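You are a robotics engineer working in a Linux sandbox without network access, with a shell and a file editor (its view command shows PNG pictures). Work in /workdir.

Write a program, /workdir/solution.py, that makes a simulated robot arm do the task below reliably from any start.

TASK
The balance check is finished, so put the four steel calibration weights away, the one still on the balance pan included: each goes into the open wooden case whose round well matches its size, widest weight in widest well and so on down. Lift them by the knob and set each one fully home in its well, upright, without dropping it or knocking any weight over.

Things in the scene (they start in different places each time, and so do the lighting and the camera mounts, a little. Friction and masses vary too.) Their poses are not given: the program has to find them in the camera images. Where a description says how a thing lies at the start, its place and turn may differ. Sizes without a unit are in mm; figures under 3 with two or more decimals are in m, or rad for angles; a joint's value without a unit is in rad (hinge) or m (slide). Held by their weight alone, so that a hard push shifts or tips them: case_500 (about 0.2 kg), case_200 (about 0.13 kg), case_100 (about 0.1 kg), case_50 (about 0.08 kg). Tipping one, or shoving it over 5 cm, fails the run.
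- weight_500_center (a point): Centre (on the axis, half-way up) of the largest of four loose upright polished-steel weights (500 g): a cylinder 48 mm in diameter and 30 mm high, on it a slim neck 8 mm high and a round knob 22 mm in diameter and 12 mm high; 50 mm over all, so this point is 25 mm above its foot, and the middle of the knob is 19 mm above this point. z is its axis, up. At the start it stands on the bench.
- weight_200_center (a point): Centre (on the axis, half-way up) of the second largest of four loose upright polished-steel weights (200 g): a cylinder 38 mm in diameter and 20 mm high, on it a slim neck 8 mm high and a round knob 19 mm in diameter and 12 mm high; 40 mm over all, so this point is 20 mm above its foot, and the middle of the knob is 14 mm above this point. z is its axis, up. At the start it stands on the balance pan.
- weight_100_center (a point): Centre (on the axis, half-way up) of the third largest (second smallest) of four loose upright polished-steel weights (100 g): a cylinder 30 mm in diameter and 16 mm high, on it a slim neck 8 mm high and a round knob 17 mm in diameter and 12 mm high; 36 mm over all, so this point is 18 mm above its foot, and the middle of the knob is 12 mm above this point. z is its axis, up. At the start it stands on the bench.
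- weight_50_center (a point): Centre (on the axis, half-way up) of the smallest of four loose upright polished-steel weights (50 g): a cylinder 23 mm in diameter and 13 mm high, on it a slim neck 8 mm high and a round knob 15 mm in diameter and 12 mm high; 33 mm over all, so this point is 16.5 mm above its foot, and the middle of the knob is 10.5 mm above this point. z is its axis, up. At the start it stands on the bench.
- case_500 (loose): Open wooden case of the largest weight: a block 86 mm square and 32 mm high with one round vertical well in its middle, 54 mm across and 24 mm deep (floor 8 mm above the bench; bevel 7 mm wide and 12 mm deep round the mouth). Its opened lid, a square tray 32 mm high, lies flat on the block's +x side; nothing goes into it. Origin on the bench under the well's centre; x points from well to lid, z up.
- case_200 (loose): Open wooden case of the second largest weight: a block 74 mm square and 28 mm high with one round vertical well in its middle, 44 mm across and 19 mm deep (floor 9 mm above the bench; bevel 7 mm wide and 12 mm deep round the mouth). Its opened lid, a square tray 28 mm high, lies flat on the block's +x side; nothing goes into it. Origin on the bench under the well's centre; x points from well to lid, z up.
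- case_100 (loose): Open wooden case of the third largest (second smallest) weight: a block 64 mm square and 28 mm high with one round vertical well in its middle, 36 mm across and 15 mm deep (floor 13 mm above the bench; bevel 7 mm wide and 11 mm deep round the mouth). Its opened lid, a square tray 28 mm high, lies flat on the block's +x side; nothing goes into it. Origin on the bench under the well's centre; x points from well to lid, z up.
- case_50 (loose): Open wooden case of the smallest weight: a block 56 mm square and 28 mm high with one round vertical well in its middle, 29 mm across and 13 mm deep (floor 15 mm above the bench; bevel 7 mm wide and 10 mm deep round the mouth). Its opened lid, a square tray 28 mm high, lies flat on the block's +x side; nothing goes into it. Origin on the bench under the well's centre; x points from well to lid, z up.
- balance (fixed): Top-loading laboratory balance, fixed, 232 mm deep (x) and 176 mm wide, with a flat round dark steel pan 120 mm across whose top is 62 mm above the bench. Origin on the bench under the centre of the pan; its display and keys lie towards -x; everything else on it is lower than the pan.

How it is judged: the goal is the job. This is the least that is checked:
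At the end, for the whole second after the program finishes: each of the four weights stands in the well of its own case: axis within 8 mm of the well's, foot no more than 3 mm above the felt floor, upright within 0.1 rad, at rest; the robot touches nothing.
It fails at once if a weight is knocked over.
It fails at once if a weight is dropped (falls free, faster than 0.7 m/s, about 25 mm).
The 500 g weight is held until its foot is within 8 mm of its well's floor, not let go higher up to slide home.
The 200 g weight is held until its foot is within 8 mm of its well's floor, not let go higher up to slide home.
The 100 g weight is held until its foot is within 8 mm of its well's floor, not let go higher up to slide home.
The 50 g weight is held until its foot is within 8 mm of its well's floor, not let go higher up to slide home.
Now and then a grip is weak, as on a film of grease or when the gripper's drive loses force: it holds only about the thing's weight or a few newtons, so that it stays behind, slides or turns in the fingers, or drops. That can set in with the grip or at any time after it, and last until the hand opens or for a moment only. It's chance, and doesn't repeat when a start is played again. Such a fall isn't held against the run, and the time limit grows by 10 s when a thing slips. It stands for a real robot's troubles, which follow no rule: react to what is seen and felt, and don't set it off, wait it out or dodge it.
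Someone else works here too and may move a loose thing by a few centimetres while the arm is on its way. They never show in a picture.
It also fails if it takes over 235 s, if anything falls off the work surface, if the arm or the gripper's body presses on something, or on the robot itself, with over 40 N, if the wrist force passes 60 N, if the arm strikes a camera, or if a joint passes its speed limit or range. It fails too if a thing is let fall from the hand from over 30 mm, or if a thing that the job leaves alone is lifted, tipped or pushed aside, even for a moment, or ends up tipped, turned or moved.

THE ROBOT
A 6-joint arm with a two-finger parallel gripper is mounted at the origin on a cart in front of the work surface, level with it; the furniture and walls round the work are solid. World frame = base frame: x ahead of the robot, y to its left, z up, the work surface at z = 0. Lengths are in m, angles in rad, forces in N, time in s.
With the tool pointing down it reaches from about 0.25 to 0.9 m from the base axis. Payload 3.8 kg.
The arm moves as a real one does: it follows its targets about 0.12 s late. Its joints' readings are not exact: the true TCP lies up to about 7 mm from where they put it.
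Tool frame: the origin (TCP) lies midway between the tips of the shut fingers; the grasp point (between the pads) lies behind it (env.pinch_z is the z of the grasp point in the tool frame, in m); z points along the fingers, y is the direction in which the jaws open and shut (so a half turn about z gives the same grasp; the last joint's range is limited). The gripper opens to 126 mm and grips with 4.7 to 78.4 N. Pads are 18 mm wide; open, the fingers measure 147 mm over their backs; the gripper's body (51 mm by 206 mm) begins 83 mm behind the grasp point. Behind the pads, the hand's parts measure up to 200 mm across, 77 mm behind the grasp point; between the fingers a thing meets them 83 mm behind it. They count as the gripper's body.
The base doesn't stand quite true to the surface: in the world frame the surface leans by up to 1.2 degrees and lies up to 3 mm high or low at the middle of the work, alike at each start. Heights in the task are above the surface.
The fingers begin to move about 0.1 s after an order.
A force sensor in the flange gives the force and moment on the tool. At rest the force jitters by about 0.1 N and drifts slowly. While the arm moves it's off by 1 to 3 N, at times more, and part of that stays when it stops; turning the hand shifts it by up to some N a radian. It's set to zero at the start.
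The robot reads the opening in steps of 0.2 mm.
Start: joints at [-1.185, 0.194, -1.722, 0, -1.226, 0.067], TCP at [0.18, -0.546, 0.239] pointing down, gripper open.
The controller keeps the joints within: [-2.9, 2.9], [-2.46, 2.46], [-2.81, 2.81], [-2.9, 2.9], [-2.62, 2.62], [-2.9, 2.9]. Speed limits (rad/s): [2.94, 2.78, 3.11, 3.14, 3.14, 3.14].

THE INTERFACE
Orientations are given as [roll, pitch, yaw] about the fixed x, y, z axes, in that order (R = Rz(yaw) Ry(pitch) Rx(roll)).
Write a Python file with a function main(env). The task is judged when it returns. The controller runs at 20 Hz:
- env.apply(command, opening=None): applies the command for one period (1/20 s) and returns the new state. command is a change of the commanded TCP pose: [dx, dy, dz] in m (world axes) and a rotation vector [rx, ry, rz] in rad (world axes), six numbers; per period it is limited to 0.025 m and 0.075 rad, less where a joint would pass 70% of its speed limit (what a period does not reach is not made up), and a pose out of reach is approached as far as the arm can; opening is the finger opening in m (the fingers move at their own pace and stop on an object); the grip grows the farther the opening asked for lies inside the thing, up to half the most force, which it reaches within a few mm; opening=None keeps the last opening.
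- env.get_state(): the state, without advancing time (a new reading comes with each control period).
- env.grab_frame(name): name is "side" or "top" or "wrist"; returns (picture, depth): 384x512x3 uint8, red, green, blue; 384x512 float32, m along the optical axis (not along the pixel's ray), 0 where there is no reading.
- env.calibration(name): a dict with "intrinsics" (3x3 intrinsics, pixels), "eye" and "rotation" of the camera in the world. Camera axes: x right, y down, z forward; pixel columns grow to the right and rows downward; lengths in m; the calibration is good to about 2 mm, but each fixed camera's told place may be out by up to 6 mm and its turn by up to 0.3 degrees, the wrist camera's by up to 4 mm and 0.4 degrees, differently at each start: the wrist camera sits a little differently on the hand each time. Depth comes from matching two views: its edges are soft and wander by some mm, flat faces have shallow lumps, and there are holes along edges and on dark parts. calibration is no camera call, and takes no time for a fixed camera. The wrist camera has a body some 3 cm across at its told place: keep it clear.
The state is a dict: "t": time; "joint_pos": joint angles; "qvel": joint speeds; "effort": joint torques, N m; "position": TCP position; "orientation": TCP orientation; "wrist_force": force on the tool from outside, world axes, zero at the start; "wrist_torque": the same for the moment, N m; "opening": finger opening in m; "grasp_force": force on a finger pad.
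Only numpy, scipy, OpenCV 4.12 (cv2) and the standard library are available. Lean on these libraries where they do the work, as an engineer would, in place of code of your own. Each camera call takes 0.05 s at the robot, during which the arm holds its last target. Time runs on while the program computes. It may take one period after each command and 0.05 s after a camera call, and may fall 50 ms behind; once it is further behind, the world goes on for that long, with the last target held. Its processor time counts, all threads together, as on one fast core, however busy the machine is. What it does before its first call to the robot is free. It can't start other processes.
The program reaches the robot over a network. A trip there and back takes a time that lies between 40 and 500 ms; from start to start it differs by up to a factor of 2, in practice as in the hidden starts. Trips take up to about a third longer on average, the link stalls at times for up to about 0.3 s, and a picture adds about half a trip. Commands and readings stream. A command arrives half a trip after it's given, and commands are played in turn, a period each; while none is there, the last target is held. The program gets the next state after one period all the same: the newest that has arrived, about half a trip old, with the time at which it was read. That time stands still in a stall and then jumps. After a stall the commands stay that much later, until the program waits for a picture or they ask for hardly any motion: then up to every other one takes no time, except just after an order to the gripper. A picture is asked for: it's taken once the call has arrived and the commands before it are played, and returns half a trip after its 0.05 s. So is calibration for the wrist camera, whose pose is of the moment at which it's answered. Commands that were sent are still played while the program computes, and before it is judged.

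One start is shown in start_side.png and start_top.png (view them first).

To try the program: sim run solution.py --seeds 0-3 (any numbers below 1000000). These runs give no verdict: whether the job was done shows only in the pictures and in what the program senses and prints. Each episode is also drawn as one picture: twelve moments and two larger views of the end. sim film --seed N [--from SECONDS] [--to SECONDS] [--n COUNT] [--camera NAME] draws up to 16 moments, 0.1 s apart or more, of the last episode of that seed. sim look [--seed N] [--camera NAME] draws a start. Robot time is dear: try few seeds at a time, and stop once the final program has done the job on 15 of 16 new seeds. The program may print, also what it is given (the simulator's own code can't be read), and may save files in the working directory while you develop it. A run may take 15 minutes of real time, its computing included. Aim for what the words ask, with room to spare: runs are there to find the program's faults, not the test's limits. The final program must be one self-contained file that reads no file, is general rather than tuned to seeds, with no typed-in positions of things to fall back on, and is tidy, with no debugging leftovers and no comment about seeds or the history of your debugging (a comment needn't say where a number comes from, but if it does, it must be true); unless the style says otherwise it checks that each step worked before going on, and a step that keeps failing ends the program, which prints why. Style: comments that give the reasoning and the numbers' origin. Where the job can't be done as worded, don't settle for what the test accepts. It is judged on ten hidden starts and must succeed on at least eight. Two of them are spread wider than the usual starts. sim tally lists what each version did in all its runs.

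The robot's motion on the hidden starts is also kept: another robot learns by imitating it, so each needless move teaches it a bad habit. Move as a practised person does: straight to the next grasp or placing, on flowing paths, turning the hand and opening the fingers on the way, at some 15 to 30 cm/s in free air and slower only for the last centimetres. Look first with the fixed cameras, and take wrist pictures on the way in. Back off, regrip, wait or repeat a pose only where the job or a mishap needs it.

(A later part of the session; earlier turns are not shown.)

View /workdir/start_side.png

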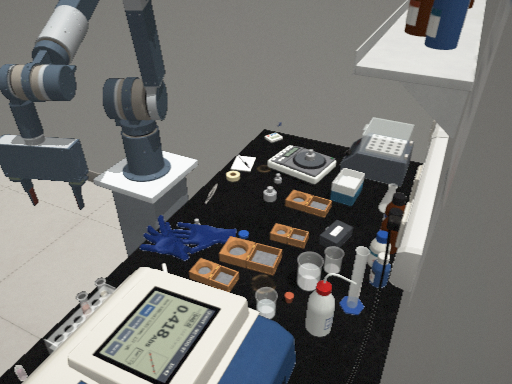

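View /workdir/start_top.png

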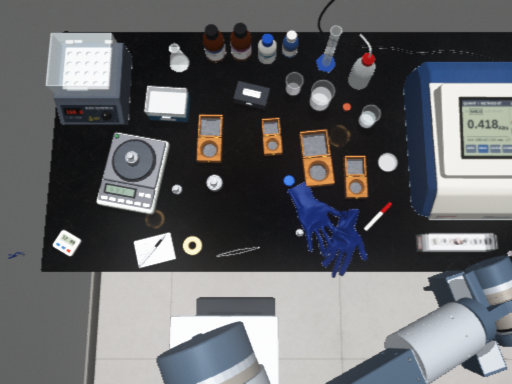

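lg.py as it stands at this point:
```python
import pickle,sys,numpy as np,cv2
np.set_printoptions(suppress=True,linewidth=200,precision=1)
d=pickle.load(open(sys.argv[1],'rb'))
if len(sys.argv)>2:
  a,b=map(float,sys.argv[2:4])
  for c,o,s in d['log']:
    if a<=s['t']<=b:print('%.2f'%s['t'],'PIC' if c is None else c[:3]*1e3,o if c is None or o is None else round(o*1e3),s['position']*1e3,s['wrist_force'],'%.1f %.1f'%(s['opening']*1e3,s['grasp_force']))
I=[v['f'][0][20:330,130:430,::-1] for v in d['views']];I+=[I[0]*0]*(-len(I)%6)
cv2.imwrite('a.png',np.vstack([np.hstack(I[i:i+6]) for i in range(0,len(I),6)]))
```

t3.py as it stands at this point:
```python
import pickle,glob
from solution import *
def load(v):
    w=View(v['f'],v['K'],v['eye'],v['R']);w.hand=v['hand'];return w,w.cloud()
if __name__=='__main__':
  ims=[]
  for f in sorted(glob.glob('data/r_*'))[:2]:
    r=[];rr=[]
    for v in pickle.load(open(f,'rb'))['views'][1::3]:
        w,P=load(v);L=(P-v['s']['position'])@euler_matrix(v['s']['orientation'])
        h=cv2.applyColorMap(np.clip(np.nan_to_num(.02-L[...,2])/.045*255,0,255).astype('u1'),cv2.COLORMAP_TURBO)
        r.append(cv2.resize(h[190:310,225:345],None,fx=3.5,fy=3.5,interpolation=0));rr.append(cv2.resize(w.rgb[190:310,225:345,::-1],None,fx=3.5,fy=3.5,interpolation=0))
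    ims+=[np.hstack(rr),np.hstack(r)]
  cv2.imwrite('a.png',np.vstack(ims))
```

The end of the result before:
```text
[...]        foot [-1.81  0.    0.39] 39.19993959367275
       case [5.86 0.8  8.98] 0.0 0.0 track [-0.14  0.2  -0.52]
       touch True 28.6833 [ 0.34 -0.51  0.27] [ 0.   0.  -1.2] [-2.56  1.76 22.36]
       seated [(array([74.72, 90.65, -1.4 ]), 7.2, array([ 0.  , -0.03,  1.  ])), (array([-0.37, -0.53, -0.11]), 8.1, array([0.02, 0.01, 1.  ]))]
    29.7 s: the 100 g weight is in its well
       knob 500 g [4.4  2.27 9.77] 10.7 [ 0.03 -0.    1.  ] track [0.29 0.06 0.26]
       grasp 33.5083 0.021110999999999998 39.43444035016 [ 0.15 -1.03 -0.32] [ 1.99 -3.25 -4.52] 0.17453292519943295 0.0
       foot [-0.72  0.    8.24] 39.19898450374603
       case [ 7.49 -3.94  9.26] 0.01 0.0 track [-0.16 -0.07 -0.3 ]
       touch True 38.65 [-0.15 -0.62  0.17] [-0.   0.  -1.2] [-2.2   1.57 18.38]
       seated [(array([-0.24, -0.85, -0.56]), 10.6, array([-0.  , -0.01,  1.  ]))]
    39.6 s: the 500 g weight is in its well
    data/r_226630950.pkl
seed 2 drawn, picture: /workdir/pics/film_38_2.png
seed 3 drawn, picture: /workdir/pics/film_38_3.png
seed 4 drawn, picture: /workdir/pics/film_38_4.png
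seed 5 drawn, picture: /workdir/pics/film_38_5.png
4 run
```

```bash
cd /workdir; python3 lg.py data/r_226629440.pkl; cat > t5.py <<'E'
from t3 import *
import sys
np.set_printoptions(precision=2,suppress=True,linewidth=200,legacy='1.25')
V=pickle.load(open(sys.argv[1],'rb'))['views'];r=[]
for i in map(int,sys.argv[2:]):
    w,P=load(V[i]);print(V[i]['pose'],[(k.top*1e3,round(k.radius*1e3,1),k.axis) for k in find_knobs(w,P)])
    h=cv2.applyColorMap(np.clip(np.nan_to_num(P[...,2])/.11*255,0,255).astype('u1'),cv2.COLORMAP_TURBO);h[w.hand]//=3
    r.append(np.vstack([w.rgb[...,::-1],h]))
cv2.imwrite('b.png',np.hstack(r))
E
python3 t5.py data/r_226629440.pkl 6 7 8; python3 lg.py data/r_226643919.pkl 37.4 39.2
```

View /workdir/b.png

```text
[0.46 0.05 0.09 0.   0.  ] [(array([455.52,  84.11,  53.02]), 7.3, array([0.31, 0.  , 0.95]))]
[0.46 0.05 0.18 0.   0.  ] [(array([451.55,  84.81,  54.31]), 11.2, array([0.03, 0.01, 1.  ]))]
[ 0.45  0.08  0.09 -0.7   0.  ] [(array([448.21,  84.31,  50.55]), 10.4, array([-0.02, -0.03,  1.  ])), (array([ 113.67,  -12.7 , -161.94]), 6.5, array([ 0.35, -0.12,  0.93]))]
37.41 [0. 0. 0.] 8 [571.2 258.2  88.9] [-0.6  2.3  0.3] 39.0 0.0
37.46 [0. 0. 0.] 8 [571.4 258.3  88.6] [-0.5  2.1  0.2] 39.0 0.0
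37.51 [0. 0. 0.] 8 [571.4 258.4  88.6] [-0.4  2.2  0.3] 39.0 0.0
37.56 [0. 0. 0.] 8 [571.5 258.5  88.6] [-0.5  2.3  0.4] 35.4 0.0
37.61 [0. 0. 0.] 8 [571.4 258.5  88.5] [-0.2  2.1  0.5] 26.8 0.0
37.66 [0. 0. 0.] 8 [571.5 258.4  88.5] [ 1.3  1.7 -0.9] 17.9 39.4
37.71 [0.  0.  0.2] 8 [571.5 258.2  88.5] [-0.3  2.5  0.4] 17.9 39.2
37.76 [0.  0.  0.7] 8 [571.5 258.2  88.5] [-0.3  2.4  0.8] 17.9 39.2
37.81 [0.  0.  1.8] 8 [571.5 258.2  88.5] [-0.1  2.  -0.9] 17.9 39.2
37.86 [0.  0.  3.2] 8 [571.5 258.2  88.5] [-0.4  1.9 -0.4] 18.6 8.9
37.91 [0.  0.  4.8] 8 [571.5 258.2  88.5] [-0.4  2.   0.3] 18.6 6.7
37.96 [0.  0.  6.2] 8 [571.5 258.2  88.5] [-0.4  2.   0.4] 18.6 6.5
38.01 [0.  0.  7.3] 8 [571.5 258.2  88.5] [-0.4  2.   0.4] 18.6 6.5
38.06 [-0.  -0.1  7.8] 8 [571.5 258.2  88.5] [-0.4  2.3  0.3] 18.6 6.5
38.11 [-0.  -0.5  7.7] 8 [571.5 258.2  88.5] [-0.3  1.7  0.3] 18.6 6.5
38.16 [-0.2 -1.6  7. ] 8 [571.5 258.2  88.5] [-0.2  2.   0.3] 18.6 6.5
38.21 [-0.4 -3.5  5.9] 8 [571.5 258.2  88.5] [-0.4  2.2  0.2] 18.6 6.5
38.26 [-0.6 -6.   4.4] 8 [571.5 258.2  88.5] [-0.1  1.9  0.1] 18.6 6.5
38.31 [-0.9 -8.6  2.8] 8 [571.5 258.2  88.5] [-0.2  1.9  0.2] 18.6 6.5
38.36 [ -1.1 -10.9   1.3] 8 [571.5 258.2  88.5] [-0.2  2.1  0.2] 18.6 6.5
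38.41 [ -1.3 -12.4   0.2] 8 [571.5 258.2  88.5] [-0.6  1.9  0.2] 18.6 6.5
38.46 [ -1.4 -13.2  -0.5] 8 [570.9 257.8  88.7] [ 1.   2.3 -1.4] 18.6 6.5
38.51 [ -1.4 -13.4  -0.9] 8 [568.6 256.6  90.4] [-0.   2.2 -2.5] 18.6 6.5
38.56 [ -1.4 -13.4  -1.1] 8 [566.6 255.6  94.6] [-0.7  2.3 -2.4] 18.6 6.5
38.61 [ -1.4 -13.4  -1.2] 8 [566.4 255.4 101.8] [-0.8  1.7 -2.1] 17.9 6.3
38.66 [ -1.4 -13.4  -1.3] 8 [567.5 256.  111.1] [-0.7  2.3 -1.6] 11.6 0.0
38.71 [-0.8 -7.4 -0.7] 8 [569.1 256.9 121.3] [-0.5  1.7 -0. ] 9.3 0.0
38.76 [-0.4 -4.  -0.4] 8 [570.3 257.5 131. ] [-0.4  2.9 -0.4] 8.4 0.0
38.81 [-0.2 -2.2 -0.2] 8 [570.6 256.8 139. ] [ 0.4  3.7 -0.1] 8.2 0.0
38.86 [-0.1 -1.2 -0.1] 8 [571.1 253.5 145.5] [-0.9  3.6 -0.3] 7.9 0.0
38.91 [ 0.   0.2 -0. ] 39 [572.4 247.3 150.8] [-0.2  3.8  0.6] 7.9 0.0
38.96 [ 0.   0.7 -0.1] 39 [572.3 237.3 153.4] [1.1 3.6 1.1] 7.9 0.0
39.01 [ 0.1  1.8 -0.3] 39 [570.2 224.2 153.6] [-0.1  3.1  0.9] 7.9 0.0
39.06 [ 0.2  3.4 -0.5] 39 [567.  209.7 152.6] [-1.1  1.2  0.3] 7.9 0.0
39.11 [ 0.3  5.  -0.7] 39 [563.6 195.  151.2] [-0.8  1.3 -1.1] 7.9 0.0
39.16 [ 0.4  6.6 -0.9] 39 [561.9 181.1 149.9] [-0.6  2.5 -0.5] 7.9 0.0
```

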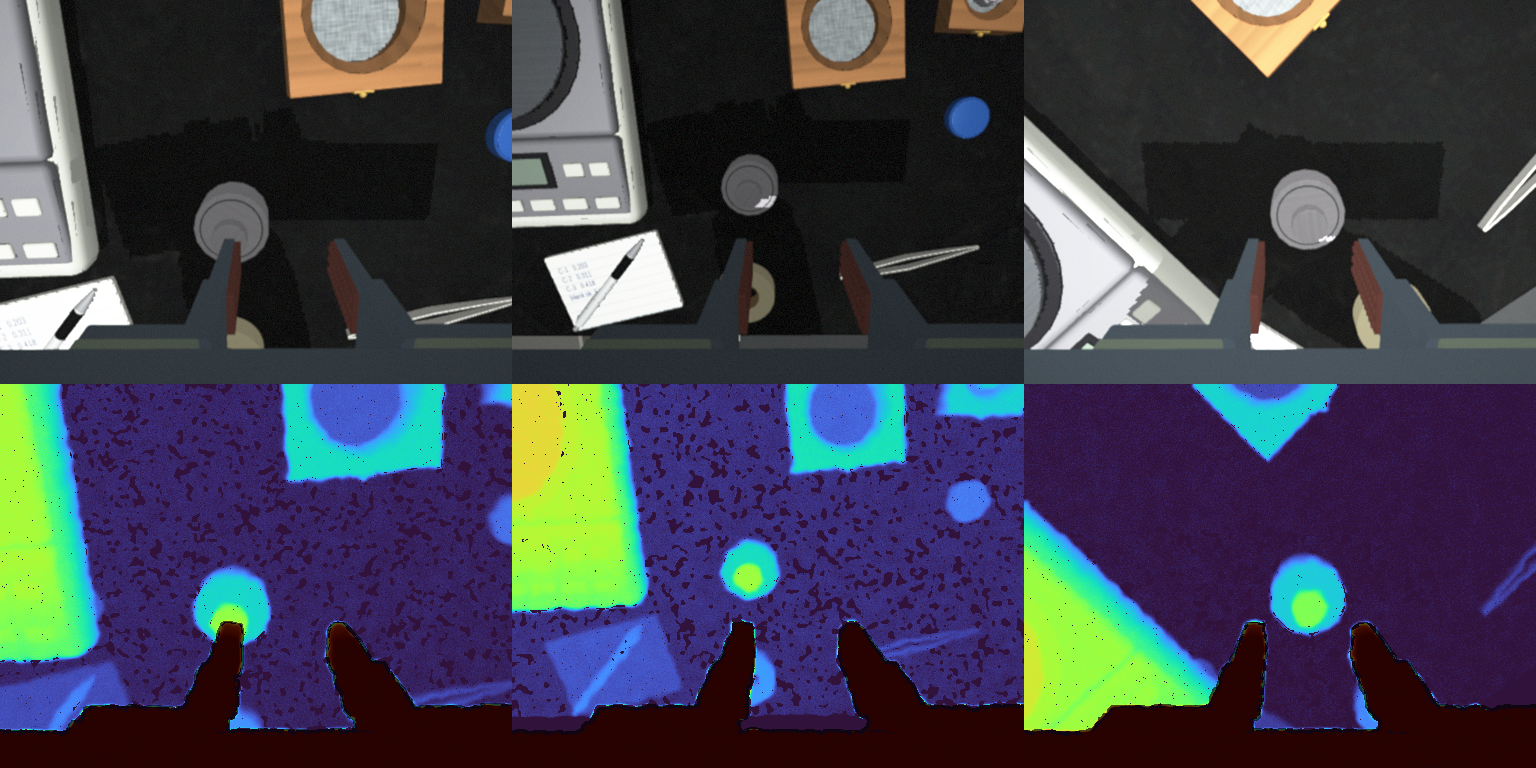

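```bash
cd /workdir; python3 lg.py data/r_226629440.pkl 21.4 23.3; cat > t6.py <<'E'
from t3 import *
import sys
np.set_printoptions(precision=2,suppress=True,linewidth=200,legacy='1.25')
for f in sys.argv[1:]:
  V=pickle.load(open(f,'rb'))['views'];X=[]
  for v in V:
    w,P=load(v);m=(w.value<70)&(abs(P[...,2])<.012)&~w.hand;p=P[m][::5];c0=v['s']['position'][:2]
    A=np.c_[np.ones(len(p)),p[:,:2]-c0];c=np.linalg.lstsq(A,p[:,2])[0];X.append([*c0,c[0]])
  X=np.array(X);A=np.c_[np.ones(len(X)),X[:,:2],X[:,1]**2];print((X[:,2]-A@np.linalg.lstsq(A,X[:,2])[0])*1e3)
E
python3 t6.py data/r_*
```

```text
21.41 [-0.6  2.6 -7.4] 42 [458.8  54.  180.5] [-1.6 -0.3 -0.6] 42.0 0.0
21.45 [-0.6  2.6 -7.5] 42 [458.8  54.3 180.5] [-1.8 -0.1 -0.4] 42.0 0.0
21.50 [-0.6  2.6 -7.5] 42 [458.7  54.6 180.5] [-1.6 -0.  -0.5] 42.0 0.0
21.55 [-0.6  2.6 -7.5] 42 [458.7  55.3 180.5] [-3.1 -0.4 -0.6] 42.0 0.0
21.60 [-0.6  2.6 -7.5] 42 [460.6  56.8 180.1] [-2.2 -0.1  1.3] 42.0 0.0
21.65 [-0.6  2.5 -7.2] 42 [462.1  58.8 177.7] [-1.2 -0.2  0.9] 42.0 0.0
21.70 [-0.5  2.3 -6.5] 42 [462.4  61.  172.8] [-0.9  0.   2. ] 42.0 0.0
21.75 [-0.4  1.9 -5.4] 42 [461.8  63.3 166.1] [-2.3  0.2  0.5] 42.0 0.0
21.81 [-0.3  1.4 -4. ] 42 [460.6  66.3 157.1] [-0.9 -0.3  0.4] 42.0 0.0
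21.86 [-0.2  0.9 -2.5] 42 [459.6  68.8 149.2] [-0.5  0.1 -0.3] 42.0 0.0
21.90 [-0.1  0.5 -1.3] 42 [458.9  71.1 142.6] [-1.   0.7 -0.9] 42.0 0.0
21.96 [-0.   0.2 -0.5] 42 [458.2  74.2 133.7] [-1.8  0.8 -0.5] 42.0 0.0
22.00 [-0.   0.  -0.1] 42 [457.7  76.4 127.5] [-0.7  0.6 -1.3] 42.0 0.0
22.05 [0. 0. 0.] 42 [457.1  78.9 120.4] [-0.4  0.7 -1.5] 42.0 0.0
22.11 [0. 0. 0.] 42 [456.3  81.4 113. ] [-0.5 -0.8 -1.2] 42.0 0.0
22.16 [0. 0. 0.] 42 [455.6  83.1 107.7] [-0.6 -0.  -2.1] 42.0 0.0
22.21 [0. 0. 0.] 42 [455.   84.4 103.8] [-0.9  0.3 -0.9] 42.0 0.0
22.67 PIC wrist [452.2  85.2  94.5] [-0.7  0.1  0.1] 42.0 0.0
22.72 [-0.  -0.  -0.3] 42 [452.1  85.1  94.1] [-0.6  0.2 -0. ] 42.0 0.0
22.77 [-0.2 -0.  -1.4] 42 [451.9  85.1  93.9] [-0.4  0.2 -0.3] 42.0 0.0
22.82 [-0.4 -0.1 -3. ] 42 [451.8  85.1  93.7] [-0.7  0.2 -0.3] 42.0 0.0
22.87 [-0.5 -0.1 -4.6] 42 [451.8  85.1  93.6] [-0.6  0.4 -0.5] 42.0 0.0
22.92 [-0.7 -0.1 -5.6] 42 [451.7  85.   93.5] [-0.6  0.4 -0.1] 42.0 0.0
22.97 [-0.7 -0.1 -6. ] 42 [451.7  85.   93.4] [-0.3  0.2 -0.1] 42.0 0.0
23.02 [-0.5 -0.1 -6. ] 42 [451.7  85.   93.3] [-0.2  0.2 -0.3] 42.0 0.0
23.07 [-0.3 -0.1 -6. ] 42 [451.8  85.1  93.1] [-0.4  0.7 -0.2] 42.0 0.0
23.12 [-0.1 -0.  -5.9] 42 [451.9  85.1  92.6] [-0.5  0.5 -0.1] 42.0 0.0
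23.18 [-0.  -0.  -5.4] 42 [452.2  85.2  90.8] [-0.7  0.   0.5] 42.0 0.0
23.22 [ 0.   0.  -4.6] 42 [452.2  85.2  88.3] [0.2 0.2 0.8] 42.0 0.0
23.27 [ 0.   0.  -3.5] 42 [451.8  85.1  84. ] [-0.5  0.2  0.2] 42.0 0.0
[-0.19  0.13  0.15  0.17 -0.47  0.34  0.04 -0.4   0.21  0.02 -0.09  0.08]
[-0.35  0.26 -0.23  0.17  0.11 -0.07 -0.02  0.29 -0.17 -0.02  0.01  0.02]
[-0.18 -0.02  0.12  0.35 -0.33 -0.19  0.16  0.02  0.08 -0.04  0.01  0.02]
[-0.17 -0.06  0.05  0.41  0.13 -0.23  0.08  1.57 -1.94  0.02 -0.09  0.23  0.18 -0.2 ]
[ 0.61 -0.49  0.26  0.02 -0.29  0.25  0.22 -0.29 -0.03 -0.06  0.02 -0.23]
[-0.1   0.15  0.22  0.82 -0.21  0.13  0.21 -0.52 -0.31  0.36 -0.27 -0.83  0.35]
```

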